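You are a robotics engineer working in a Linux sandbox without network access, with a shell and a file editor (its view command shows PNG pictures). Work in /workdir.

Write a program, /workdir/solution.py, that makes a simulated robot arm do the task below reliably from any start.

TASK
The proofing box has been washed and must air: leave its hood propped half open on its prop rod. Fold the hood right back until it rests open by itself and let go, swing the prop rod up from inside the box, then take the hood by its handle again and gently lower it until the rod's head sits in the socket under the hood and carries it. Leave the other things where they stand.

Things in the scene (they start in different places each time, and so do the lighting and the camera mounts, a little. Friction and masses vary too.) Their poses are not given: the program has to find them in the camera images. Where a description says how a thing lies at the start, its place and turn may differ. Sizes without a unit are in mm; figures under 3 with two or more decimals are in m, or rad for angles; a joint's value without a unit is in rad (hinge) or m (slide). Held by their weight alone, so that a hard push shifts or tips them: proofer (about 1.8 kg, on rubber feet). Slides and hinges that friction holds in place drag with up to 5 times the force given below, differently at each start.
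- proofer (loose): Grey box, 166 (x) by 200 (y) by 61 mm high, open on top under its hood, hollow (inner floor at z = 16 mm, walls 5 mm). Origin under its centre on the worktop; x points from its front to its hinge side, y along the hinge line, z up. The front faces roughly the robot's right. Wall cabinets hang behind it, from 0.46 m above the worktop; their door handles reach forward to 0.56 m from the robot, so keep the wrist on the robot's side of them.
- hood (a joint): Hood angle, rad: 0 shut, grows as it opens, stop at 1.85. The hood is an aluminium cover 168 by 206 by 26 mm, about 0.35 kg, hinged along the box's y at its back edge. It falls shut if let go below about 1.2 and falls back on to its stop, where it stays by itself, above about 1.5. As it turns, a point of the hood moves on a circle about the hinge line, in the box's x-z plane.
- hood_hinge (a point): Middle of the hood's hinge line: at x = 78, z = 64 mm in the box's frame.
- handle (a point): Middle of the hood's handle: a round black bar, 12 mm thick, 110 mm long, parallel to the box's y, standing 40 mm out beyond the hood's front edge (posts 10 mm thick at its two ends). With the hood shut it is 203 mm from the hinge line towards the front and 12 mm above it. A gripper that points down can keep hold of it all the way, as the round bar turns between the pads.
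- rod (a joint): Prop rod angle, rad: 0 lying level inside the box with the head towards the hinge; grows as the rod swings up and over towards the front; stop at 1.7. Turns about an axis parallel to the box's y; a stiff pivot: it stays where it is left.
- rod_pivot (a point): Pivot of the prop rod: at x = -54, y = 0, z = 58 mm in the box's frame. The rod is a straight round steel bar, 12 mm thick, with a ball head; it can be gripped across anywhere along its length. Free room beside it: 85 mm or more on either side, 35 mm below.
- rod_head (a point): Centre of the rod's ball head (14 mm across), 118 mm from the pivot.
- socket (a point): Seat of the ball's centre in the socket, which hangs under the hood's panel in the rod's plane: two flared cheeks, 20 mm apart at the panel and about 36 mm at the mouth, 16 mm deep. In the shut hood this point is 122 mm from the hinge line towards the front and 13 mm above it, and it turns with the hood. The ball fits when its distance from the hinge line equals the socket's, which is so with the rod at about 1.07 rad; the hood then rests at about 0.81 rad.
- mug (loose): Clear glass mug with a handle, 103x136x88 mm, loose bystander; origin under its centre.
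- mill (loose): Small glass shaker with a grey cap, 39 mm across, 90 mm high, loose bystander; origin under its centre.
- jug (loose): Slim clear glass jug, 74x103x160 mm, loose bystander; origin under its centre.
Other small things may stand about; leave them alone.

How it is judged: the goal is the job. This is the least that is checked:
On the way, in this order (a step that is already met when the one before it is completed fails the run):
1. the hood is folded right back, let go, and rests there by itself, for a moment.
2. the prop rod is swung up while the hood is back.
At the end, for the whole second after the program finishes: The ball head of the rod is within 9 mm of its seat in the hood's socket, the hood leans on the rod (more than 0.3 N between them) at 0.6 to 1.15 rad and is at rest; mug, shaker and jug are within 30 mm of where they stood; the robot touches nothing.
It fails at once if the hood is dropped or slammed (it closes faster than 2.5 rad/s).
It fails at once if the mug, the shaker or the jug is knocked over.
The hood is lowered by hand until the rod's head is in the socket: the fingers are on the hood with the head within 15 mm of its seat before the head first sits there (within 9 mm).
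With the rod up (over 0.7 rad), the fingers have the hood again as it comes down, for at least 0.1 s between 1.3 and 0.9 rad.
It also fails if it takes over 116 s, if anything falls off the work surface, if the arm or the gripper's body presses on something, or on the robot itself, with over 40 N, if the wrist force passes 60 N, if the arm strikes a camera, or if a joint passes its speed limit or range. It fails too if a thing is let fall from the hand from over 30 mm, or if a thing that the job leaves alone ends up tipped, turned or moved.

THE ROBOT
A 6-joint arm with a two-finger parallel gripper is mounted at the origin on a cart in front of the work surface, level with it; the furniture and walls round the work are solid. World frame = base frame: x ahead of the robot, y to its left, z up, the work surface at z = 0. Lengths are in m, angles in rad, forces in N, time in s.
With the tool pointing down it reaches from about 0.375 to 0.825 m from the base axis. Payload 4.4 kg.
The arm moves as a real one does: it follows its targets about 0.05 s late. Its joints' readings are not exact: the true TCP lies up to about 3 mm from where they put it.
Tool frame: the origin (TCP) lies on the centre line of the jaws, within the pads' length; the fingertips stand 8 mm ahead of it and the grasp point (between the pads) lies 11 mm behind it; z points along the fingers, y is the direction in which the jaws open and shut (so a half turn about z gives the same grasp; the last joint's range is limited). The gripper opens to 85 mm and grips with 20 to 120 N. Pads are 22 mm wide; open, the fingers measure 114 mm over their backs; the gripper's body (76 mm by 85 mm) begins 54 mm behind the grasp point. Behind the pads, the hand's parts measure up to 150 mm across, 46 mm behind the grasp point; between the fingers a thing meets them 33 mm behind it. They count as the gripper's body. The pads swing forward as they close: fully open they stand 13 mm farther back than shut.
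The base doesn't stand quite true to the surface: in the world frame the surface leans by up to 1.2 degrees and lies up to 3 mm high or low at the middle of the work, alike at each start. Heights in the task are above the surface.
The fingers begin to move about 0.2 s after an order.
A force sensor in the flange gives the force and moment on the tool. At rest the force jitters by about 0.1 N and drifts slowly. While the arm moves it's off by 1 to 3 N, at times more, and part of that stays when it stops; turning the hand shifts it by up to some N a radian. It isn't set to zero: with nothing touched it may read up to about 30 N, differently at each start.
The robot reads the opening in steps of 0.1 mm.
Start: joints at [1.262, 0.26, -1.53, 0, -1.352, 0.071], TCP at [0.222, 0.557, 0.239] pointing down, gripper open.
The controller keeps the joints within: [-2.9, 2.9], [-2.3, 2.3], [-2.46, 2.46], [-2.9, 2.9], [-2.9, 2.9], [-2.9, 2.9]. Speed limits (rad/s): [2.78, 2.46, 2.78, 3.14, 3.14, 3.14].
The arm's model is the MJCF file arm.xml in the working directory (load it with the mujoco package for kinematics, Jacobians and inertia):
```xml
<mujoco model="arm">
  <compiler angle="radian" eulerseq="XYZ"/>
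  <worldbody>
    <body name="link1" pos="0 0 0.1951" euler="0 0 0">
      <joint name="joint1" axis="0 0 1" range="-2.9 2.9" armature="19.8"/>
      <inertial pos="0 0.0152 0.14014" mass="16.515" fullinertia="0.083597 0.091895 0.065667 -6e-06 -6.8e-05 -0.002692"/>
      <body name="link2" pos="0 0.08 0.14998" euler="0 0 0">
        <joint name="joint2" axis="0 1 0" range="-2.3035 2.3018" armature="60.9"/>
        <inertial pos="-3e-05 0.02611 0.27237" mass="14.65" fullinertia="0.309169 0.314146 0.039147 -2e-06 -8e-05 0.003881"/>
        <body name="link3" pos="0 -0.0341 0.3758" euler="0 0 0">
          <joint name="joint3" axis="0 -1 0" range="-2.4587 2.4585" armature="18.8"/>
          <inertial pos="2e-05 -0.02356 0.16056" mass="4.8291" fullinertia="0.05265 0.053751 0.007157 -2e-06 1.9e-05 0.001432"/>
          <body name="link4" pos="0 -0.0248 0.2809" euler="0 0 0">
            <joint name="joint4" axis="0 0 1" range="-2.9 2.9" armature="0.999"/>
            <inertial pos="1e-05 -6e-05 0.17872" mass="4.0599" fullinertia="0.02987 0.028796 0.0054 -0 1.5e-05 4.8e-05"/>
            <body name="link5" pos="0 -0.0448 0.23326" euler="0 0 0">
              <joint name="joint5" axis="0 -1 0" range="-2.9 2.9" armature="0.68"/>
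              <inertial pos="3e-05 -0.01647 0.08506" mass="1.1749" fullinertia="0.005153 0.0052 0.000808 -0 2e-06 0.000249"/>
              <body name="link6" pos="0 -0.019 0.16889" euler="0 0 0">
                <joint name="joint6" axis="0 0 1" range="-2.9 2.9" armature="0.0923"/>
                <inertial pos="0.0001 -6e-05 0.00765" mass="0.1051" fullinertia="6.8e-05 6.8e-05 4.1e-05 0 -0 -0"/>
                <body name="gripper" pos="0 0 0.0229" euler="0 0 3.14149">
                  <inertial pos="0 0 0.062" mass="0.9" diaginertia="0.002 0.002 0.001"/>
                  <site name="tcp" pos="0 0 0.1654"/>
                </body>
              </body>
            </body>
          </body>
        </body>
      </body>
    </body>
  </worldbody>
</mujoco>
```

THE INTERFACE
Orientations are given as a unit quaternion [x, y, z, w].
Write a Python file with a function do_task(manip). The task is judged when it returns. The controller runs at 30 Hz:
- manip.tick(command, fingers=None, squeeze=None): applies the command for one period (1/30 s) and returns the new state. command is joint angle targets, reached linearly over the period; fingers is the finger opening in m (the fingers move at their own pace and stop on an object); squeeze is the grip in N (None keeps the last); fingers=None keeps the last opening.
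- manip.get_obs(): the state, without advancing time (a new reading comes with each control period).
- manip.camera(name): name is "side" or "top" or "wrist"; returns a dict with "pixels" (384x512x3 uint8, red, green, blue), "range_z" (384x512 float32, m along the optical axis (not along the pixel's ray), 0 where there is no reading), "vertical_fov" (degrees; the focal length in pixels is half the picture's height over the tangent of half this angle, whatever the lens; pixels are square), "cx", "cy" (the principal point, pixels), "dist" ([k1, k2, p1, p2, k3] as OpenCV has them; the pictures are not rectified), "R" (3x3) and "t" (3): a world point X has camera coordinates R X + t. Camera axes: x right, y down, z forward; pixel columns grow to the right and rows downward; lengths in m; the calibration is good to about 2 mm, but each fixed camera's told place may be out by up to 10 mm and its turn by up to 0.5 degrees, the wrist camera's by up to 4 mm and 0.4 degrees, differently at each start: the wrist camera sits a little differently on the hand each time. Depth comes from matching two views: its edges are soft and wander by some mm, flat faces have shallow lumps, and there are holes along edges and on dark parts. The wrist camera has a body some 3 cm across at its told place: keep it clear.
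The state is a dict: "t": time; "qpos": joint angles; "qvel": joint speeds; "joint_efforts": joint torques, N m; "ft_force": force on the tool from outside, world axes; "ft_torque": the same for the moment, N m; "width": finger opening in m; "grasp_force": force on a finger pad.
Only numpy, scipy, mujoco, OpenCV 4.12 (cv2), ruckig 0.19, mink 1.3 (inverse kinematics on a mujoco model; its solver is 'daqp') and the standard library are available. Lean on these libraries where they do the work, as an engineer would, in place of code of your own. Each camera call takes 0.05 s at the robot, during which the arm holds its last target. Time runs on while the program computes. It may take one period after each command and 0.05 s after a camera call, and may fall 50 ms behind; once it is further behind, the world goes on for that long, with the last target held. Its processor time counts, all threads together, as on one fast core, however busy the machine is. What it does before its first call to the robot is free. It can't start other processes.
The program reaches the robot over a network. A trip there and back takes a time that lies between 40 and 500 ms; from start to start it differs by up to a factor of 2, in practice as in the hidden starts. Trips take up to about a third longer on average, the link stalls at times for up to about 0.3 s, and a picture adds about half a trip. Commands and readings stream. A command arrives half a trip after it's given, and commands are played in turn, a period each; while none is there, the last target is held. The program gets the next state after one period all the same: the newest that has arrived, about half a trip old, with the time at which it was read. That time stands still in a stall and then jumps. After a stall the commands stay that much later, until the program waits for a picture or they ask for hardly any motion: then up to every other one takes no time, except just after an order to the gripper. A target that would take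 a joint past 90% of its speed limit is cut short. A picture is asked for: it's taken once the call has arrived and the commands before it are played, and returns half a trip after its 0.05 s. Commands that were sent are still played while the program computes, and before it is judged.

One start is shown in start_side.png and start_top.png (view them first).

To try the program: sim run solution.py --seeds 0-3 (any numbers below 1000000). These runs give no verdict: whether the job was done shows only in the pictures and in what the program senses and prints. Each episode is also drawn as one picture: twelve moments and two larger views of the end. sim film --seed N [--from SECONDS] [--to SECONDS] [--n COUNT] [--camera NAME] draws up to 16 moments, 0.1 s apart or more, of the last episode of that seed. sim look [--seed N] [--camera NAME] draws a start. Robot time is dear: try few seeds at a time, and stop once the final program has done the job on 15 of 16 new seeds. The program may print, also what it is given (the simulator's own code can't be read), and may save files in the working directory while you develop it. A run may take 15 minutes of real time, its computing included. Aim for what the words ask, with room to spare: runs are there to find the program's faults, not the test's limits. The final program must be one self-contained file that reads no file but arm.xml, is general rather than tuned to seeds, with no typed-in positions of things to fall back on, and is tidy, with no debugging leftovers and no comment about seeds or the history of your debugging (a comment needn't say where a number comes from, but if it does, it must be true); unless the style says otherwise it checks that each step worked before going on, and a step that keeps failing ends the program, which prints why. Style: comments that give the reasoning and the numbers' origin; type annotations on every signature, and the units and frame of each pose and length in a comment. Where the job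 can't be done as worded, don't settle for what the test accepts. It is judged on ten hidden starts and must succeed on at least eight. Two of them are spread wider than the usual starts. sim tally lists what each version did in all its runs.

```bash
cd /workdir; ls -la; sim --help; nproc; python -V
```

View /workdir/start_side.png

View /workdir/start_top.png

```text
total 572
drwxr-xr-x  3 agent agent   4096 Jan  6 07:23 .
drwxr-xr-x 23 root  root    4096 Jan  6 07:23 ..
-rw-r--r--  1 agent agent   2074 Jan  1  1970 arm.xml
drwxr-xr-x  2 agent agent   4096 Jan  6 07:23 pics
-rw-r--r--  1 agent agent 294534 Jan  1  1970 start_side.png
-rw-r--r--  1 agent agent 270438 Jan  1  1970 start_top.png
usage: sim [-h] {run,look,film,tally} ...

positional arguments:
  {run,look,film,tally}

options:
  -h, --help            show this help message and exit
4
Python 3.13.15
```

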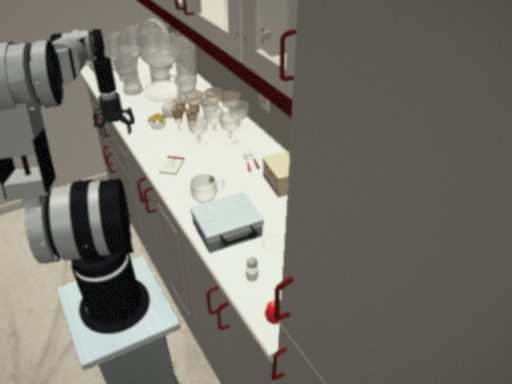

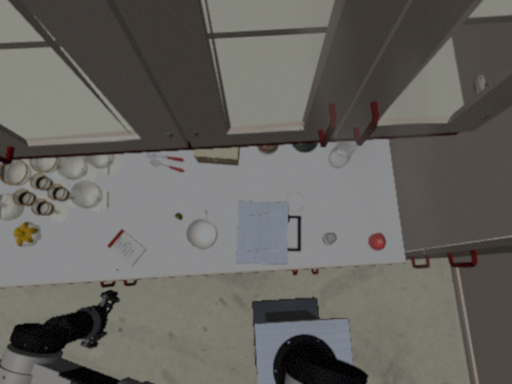

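```bash
cd /workdir; sim run --help; sim look --help; sim film --help; sim tally --help; ls pics; cat arm.xml | head -5; pip list 2>/dev/null
```

```text
usage: sim run [-h] [--seeds SEEDS] [--film] program

positional arguments:
  program

options:
  -h, --help     show this help message and exit
  --seeds SEEDS
  --film
usage: sim look [-h] [--seed SEED] [--camera CAMERA]

options:
  -h, --help       show this help message and exit
  --seed SEED
  --camera CAMERA
usage: sim film [-h] [--seed SEED] [--from START] [--to STOP] [--n N]
                [--camera CAMERA]

options:
  -h, --help       show this help message and exit
  --seed SEED
  --from START
  --to STOP
  --n N
  --camera CAMERA
usage: sim tally [-h] [program]

positional arguments:
  program

options:
  -h, --help  show this help message and exit
<mujoco model="arm">
  <compiler angle="radian" eulerseq="XYZ"/>
  <worldbody>
    <body name="link1" pos="0 0 0.1951" euler="0 0 0">
      <joint name="joint1" axis="0 0 1" range="-2.9 2.9" armature="19.8"/>
```

```bash
cd /workdir; mkdir -p dev data; cat > dev/cap0.py <<'E'
import numpy as np, pickle, time
def do_task(manip):
    o=manip.get_obs(); print(o)
    d={n:manip.camera(n) for n in ("side","top","wrist")}
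    for n in d: print(n,{k:v for k,v in d[n].items() if k not in("pixels","range_z")}, -d[n]['R'].T@d[n]['t'])
    d['obs']=manip.get_obs(); print(d['obs']['t'])
    pickle.dump(d,open(f"data/c0_{int(time.time()*1000)}.pkl","wb"))
E
sim run dev/cap0.py --seeds 0-2; ls data pics; for s in 1 2 3 4 5 6; do sim look --seed $s --camera top; done
```

```text
seed 0: ran (2.95 s)
  peaks (forces smoothed over 0.04 s; joint_speed as a share of its limit): {'wrist_N': 0.04, 'joint_speed': 0.0}
  printed:
    {'t': 0.0, 'qpos': array([ 1.26219607e+00,  2.60510363e-01, -1.53043755e+00,  8.01855342e-05,
           -1.35169770e+00,  7.12886656e-02]), 'qvel': array([ 0.00040345, -0.00026359, -0.00064839, -0.00076187, -0.00051145,
            0.00027314]), 'joint_efforts': array([-6.67814626e-02, -7.34755087e+01,  4.64677874e+01, -1.33730293e+00,
           -3.75459580e-02,  2.52141438e-03]), 'ft_force': array([  5.6106288 ,  10.63342316, -17.80140149]), 'ft_torque': array([ 0.25690887, -0.32566835, -0.11218276]), 'grasp_force': 0.0, 'width': 0.085375}
    side {'vertical_fov': 45.1632005674176, 'cx': 256.8202611805357, 'cy': 195.46830655345732, 'dist': array([-0.12864865,  0.        ,  0.        ,  0.        ,  0.        ]), 'R': array([[ 0.8501209 , -0.52570858, -0.03041297],
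           [-0.3515857 , -0.52365503, -0.77599801],
           [ 0.39202291,  0.67038489, -0.6300017 ]]), 't': array([-0.4221155 ,  0.33131623,  1.39306567])} [-0.0707784  -0.98230451  1.12189669]
    top {'vertical_fov': 52.56426821431794, 'cx': 256.27164034005125, 'cy': 187.0130340313911, 'dist': array([0.02157496, 0.        , 0.        , 0.        , 0.        ]), 'R': array([[-0.0074243 , -0.99989083, -0.01277513],
           [-0.97975957,  0.00982931, -0.19993642],
           [ 0.20004017,  0.01103217, -0.97972559]]), 't': array([0.16335685, 0.60771409, 1.2672309 ])} [0.34312942 0.14338531 1.36512963]
    wrist {'vertical_fov': 70.71377895732392, 'cx': 254.28482742766246, 'cy': 194.8677941131972, 'dist': array([-0.05039983,  0.        ,  0.        ,  0.        ,  0.        ]), 'R': array([[ 9.28996670e-01, -3.70087494e-01, -6.58625312e-04],
           [-3.49616874e-01, -8.78192053e-01,  3.26415012e-01],
           [-1.21380513e-01, -3.03008193e-01, -9.45226325e-01]]), 't': array([-0.01132018,  0.52373031,  0.57558162])} [0.26348575 0.63015229 0.37309401]
    1.4333
seed 1: ran (2.62 s)
  peaks (forces smoothed over 0.04 s; joint_speed as a share of its limit): {'wrist_N': 0.04, 'joint_speed': 0.0}
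  printed:
    {'t': 0.0, 'qpos': array([ 1.26220133e+00,  2.60515184e-01, -1.53044489e+00,  7.49493954e-05,
           -1.35169621e+00,  7.13025796e-02]), 'qvel': array([-7.60838457e-05,  7.44507415e-05, -5.46110310e-04, -5.02124481e-04,
            8.22942222e-04,  8.78197204e-04]), 'joint_efforts': array([-6.54138460e-02, -7.34837787e+01,  4.64709088e+01, -1.33636635e+00,
           -3.05768879e-02,  5.87170110e-03]), 'ft_force': array([  1.54199479, -10.24424699,  -4.59322163]), 'ft_torque': array([-0.09871274,  0.04887469, -0.12221065]), 'grasp_force': 0.0, 'width': 0.085375}
    side {'vertical_fov': 45.1632005674176, 'cx': 256.8202611805357, 'cy': 195.46830655345732, 'dist': array([-0.12864865,  0.        ,  0.        ,  0.        ,  0.        ]), 'R': array([[ 0.85601941, -0.51666193, -0.01706505],
           [-0.34760357, -0.55085731, -0.75876741],
           [ 0.38262582,  0.6554515 , -0.65113809]]), 't': array([-0.44035656,  0.31204954,  1.40731563])} [-0.053052   -0.97804784  1.14561513]
    top {'vertical_fov': 52.56426821431794, 'cx': 256.27164034005125, 'cy': 187.0130340313911, 'dist': array([0.02157496, 0.        , 0.        , 0.        , 0.        ]), 'R': array([[-0.01888042, -0.99974069, -0.01273153],
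           [-0.98414816,  0.02082882, -0.17612087],
           [ 0.17634038,  0.00920447, -0.98428621]]), 't': array([0.15793553, 0.56885175, 1.27519479])} [0.33794796 0.13430857 1.35735408]
    wrist {'vertical_fov': 70.71377895732392, 'cx': 254.28482742766246, 'cy': 194.8677941131972, 'dist': array([-0.05039983,  0.        ,  0.        ,  0.        ,  0.        ]), 'R': array([[ 9.28996659e-01, -3.70087523e-01, -6.58670033e-04],
           [-3.49616908e-01, -8.78192100e-01,  3.26414849e-01],
           [-1.21380502e-01, -3.03008022e-01, -9.45226382e-01]]), 't': array([-0.0113194 ,  0.52373022,  0.57558267])} [0.26348513 0.63015274 0.37309515]
    1.1167
seed 2: ran (2.29 s)
  peaks (forces smoothed over 0.04 s; joint_speed as a share of its limit): {'wrist_N': 0.04, 'joint_speed': 0.0}
  printed:
    {'t': 0.0, 'qpos': array([ 1.26220841e+00,  2.60515364e-01, -1.53044151e+00,  7.96949889e-05,
           -1.35170194e+00,  7.13067998e-02]), 'qvel': array([-0.00016256, -0.0003585 ,  0.00048702, -0.00022307,  0.00048694,
           -0.00023676]), 'joint_efforts': array([-6.67588066e-02, -7.34893378e+01,  4.64675410e+01, -1.33742865e+00,
           -3.69737038e-02, -4.54412726e-03]), 'ft_force': array([ -0.4208351 ,  -3.81564507, -15.30518231]), 'ft_torque': array([ 0.14016324,  0.20544189, -0.05317518]), 'grasp_force': 0.0, 'width': 0.085375}
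    side {'vertical_fov': 45.1632005674176, 'cx': 256.8202611805357, 'cy': 195.46830655345732, 'dist': array([-0.12864865,  0.        ,  0.        ,  0.        ,  0.        ]), 'R': array([[ 0.85834879, -0.51260701, -0.02171186],
           [-0.33335844, -0.52503324, -0.7830787 ],
           [ 0.39001218,  0.67939249, -0.62154352]]), 't': array([-0.43763804,  0.36331798,  1.39388806])} [-0.04687212 -0.98057939  1.14136672]
    top {'vertical_fov': 52.56426821431794, 'cx': 256.27164034005125, 'cy': 187.0130340313911, 'dist': array([0.02157496, 0.        , 0.        , 0.        , 0.        ]), 'R': array([[-0.02955613, -0.99929687, -0.02306966],
           [-0.97994121,  0.03351882, -0.19644772],
           [ 0.19708286,  0.01680067, -0.98024287]]), 't': array([0.16610327, 0.59020235, 1.2964135 ])} [0.3277721  0.12442296 1.39057594]
    wrist {'vertical_fov': 70.71377895732392, 'cx': 254.28482742766246, 'cy': 194.8677941131972, 'dist': array([-0.05039983,  0.        ,  0.        ,  0.        ,  0.        ]), 'R': array([[ 9.28996664e-01, -3.70087509e-01, -6.58700203e-04],
           [-3.49616876e-01, -8.78192084e-01,  3.26414927e-01],
           [-1.21380552e-01, -3.03008085e-01, -9.45226355e-01]]), 't': array([-0.01132146,  0.52372757,  0.57558482])} [0.2634864  0.63015033 0.37309799]
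    0.8667
3 run
data:
c0_1799220293104.pkl
c0_1799220293137.pkl
c0_1799220294476.pkl

pics:
picture: /workdir/pics/look_1.png
picture: /workdir/pics/look_2.png
picture: /workdir/pics/look_3.png
picture: /workdir/pics/look_4.png
picture: /workdir/pics/look_5.png
picture: /workdir/pics/look_6.png
```

```bash
cd /workdir; cat > dev/m.py <<'E'
import cv2,numpy as np,pickle,glob
ims=[cv2.imread(f'pics/look_{i}.png') for i in range(1,7)]
print(ims[0].shape)
cv2.imwrite('pics/m.png',np.vstack([np.hstack(ims[:3]),np.hstack(ims[3:])]))
rows=[]
d=pickle.load(open(sorted(glob.glob('data/c0*'))[0],'rb'))
for n in('side','top','wrist'):
    z=d[n]['range_z']; v=z[z>0]; lo,hi=np.percentile(v,[5,90])
    if n=='top': lo,hi=1.2,1.45
    c=cv2.applyColorMap(np.uint8(np.clip((z-lo)/(hi-lo),0,1)*255),cv2.COLORMAP_TURBO); c[z==0]=0
    rows.append(np.vstack([d[n]['pixels'][...,::-1],c]))
cv2.imwrite('pics/m2.png',np.hstack(rows))
E
python dev/m.py
```

View /workdir/pics/m.png

View /workdir/pics/m2.png

```text
(384, 512, 3)
```

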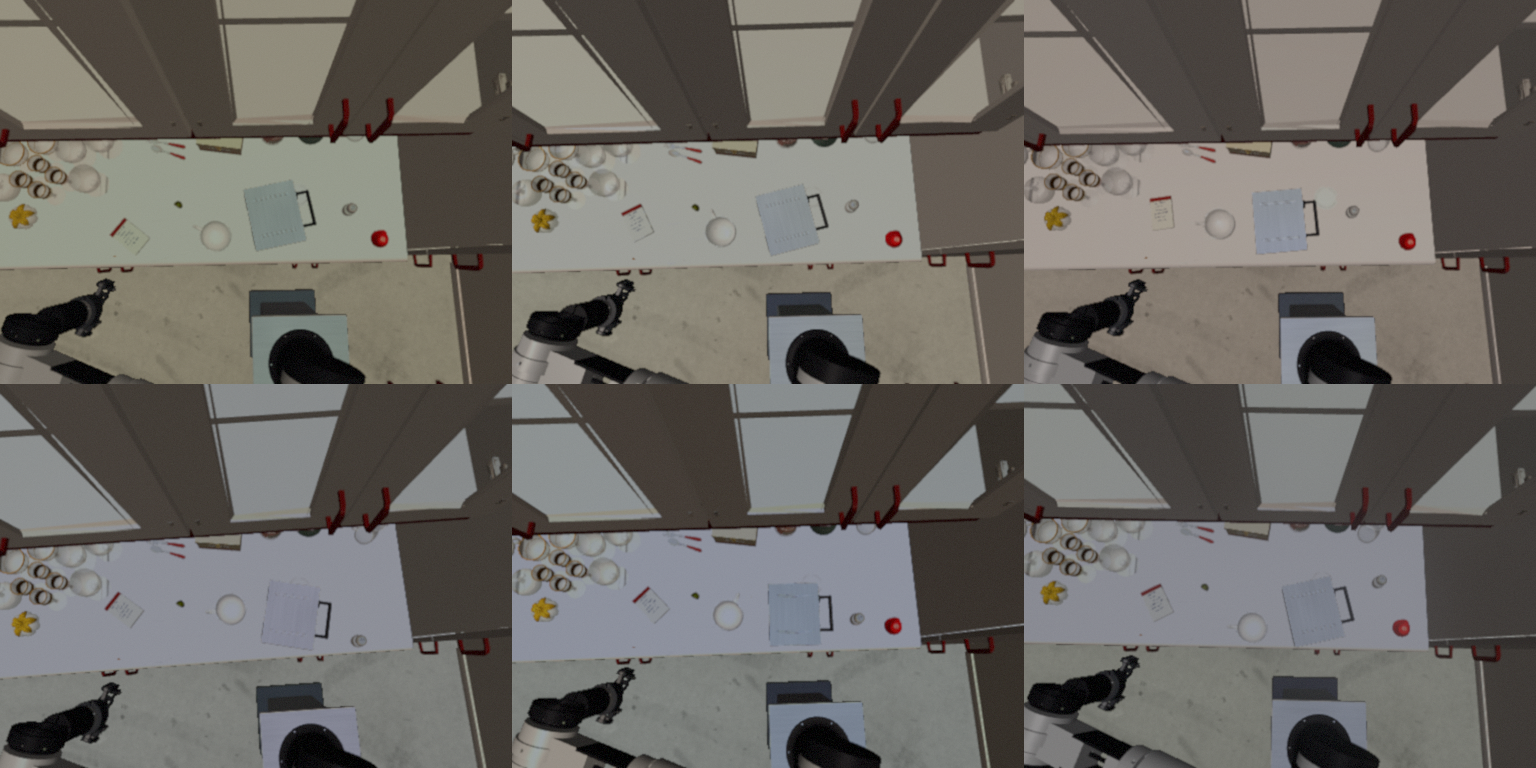

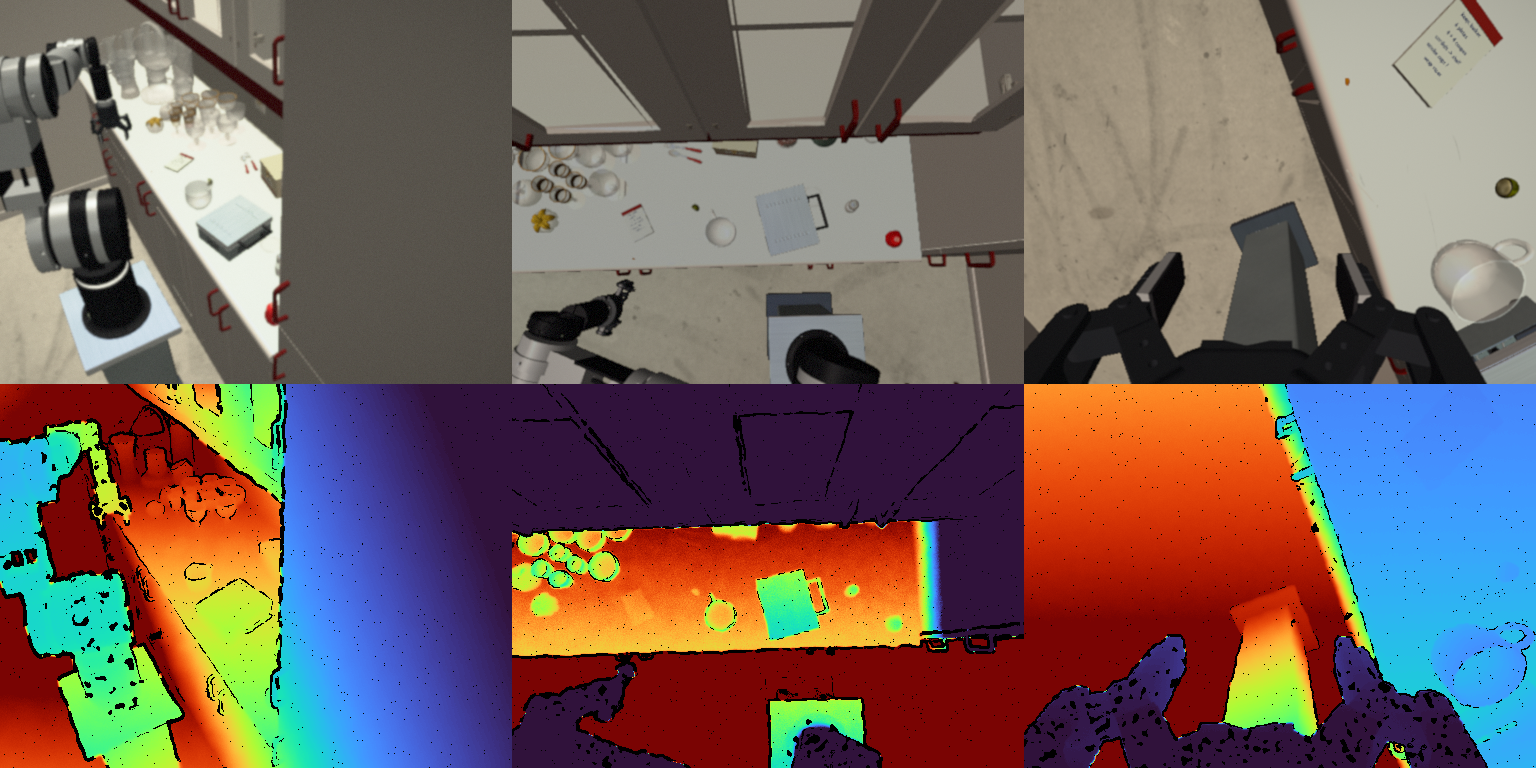

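```bash
cd /workdir; cat > dev/pc.py <<'E'
import cv2,numpy as np,pickle,glob
def cloud(c):
    h,w=c['range_z'].shape; f=h/2/np.tan(np.radians(c['vertical_fov'])/2)
    K=np.array([[f,0,c['cx']],[0,f,c['cy']],[0,0,1]])
    uv=np.stack(np.meshgrid(np.arange(w),np.arange(h)),-1).reshape(-1,1,2).astype(np.float64)
    r=cv2.undistortPoints(uv,K,c['dist']).reshape(h,w,2)
    z=c['range_z'].astype(float); P=np.dstack([r*z[...,None],z]); P[z==0]=np.nan
    return (P-c['t'])@c['R']
def plot(P,C,ax,lims,s=600):
    (a0,a1),(b0,b1)=lims; im=np.full((int((b1-b0)*s),int((a1-a0)*s),3),255,np.uint8); im[:]=(255,230,200)
    ok=np.isfinite(P[:,0]); P=P[ok];C=C[ok]
    u=((P[:,ax[0]]-a0)*s).astype(int); v=((b1-P[:,ax[1]])*s).astype(int)
    k=(u>=0)&(u<im.shape[1])&(v>=0)&(v<im.shape[0]); im[v[k],u[k]]=C[k][:,::-1]
    for a in np.arange(np.ceil(a0*10),a1*10)/10: cv2.line(im,(int((a-a0)*s),0),(int((a-a0)*s),9999),(0,160,0),1); cv2.putText(im,f'{a:.1f}',(int((a-a0)*s),12),0,.4,(0,0,255))
    for b in np.arange(np.ceil(b0*10),b1*10)/10: cv2.line(im,(0,int((b1-b)*s)),(9999,int((b1-b)*s)),(0,160,0),1); cv2.putText(im,f'{b:.1f}',(0,int((b1-b)*s)),0,.4,(0,0,255))
    return im
if __name__=='__main__':
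    d=pickle.load(open(sorted(glob.glob('data/c0*'))[0],'rb'))
    P=np.vstack([cloud(d[n]).reshape(-1,3) for n in('side','top')]);C=np.vstack([d[n]['pixels'].reshape(-1,3) for n in('side','top')])
    k=(P[:,1]>-.35)&(P[:,1]<.5)
    a=plot(P[k],C[k],(0,2),((0,1.),(-.1,1.2)))
    k=(P[:,2]>-.05)&(P[:,2]<.9)
    b=plot(P[k],C[k],(0,1),((0,1.),(-.6,.7)))
    n=min(len(a),len(b));cv2.imwrite('pics/m.png',np.hstack([a[:n],b[:n]]))
    import mujoco
    m=mujoco.MjModel.from_xml_path('arm.xml');D=mujoco.MjData(m);D.qpos[:]=d['obs']['qpos'];mujoco.mj_forward(m,D)
    R=D.site_xmat[0].reshape(3,3);p=D.site_xpos[0];print(R,p);c=d['wrist']
    print(R.T@(-c['R'].T@c['t']-p)); print(R.T@c['R'].T)
E
python dev/pc.py
```

View /workdir/pics/m.png

```text
[[ 3.70747774e-01  9.28733509e-01 -3.96102870e-04]
 [ 9.28732992e-01 -3.70747986e-01 -9.79611185e-04]
 [-1.05665207e-03 -4.68513666e-06 -9.99999442e-01]] [0.22233111 0.55694938 0.23872171]
[ 0.08310038  0.01108256 -0.13446421]
[[ 7.11662096e-04 -9.45570547e-01 -3.25416400e-01]
 [ 9.99999533e-01  8.85509494e-04 -3.86120468e-04]
 [ 6.53263454e-04 -3.25415974e-01  9.45570736e-01]]
```

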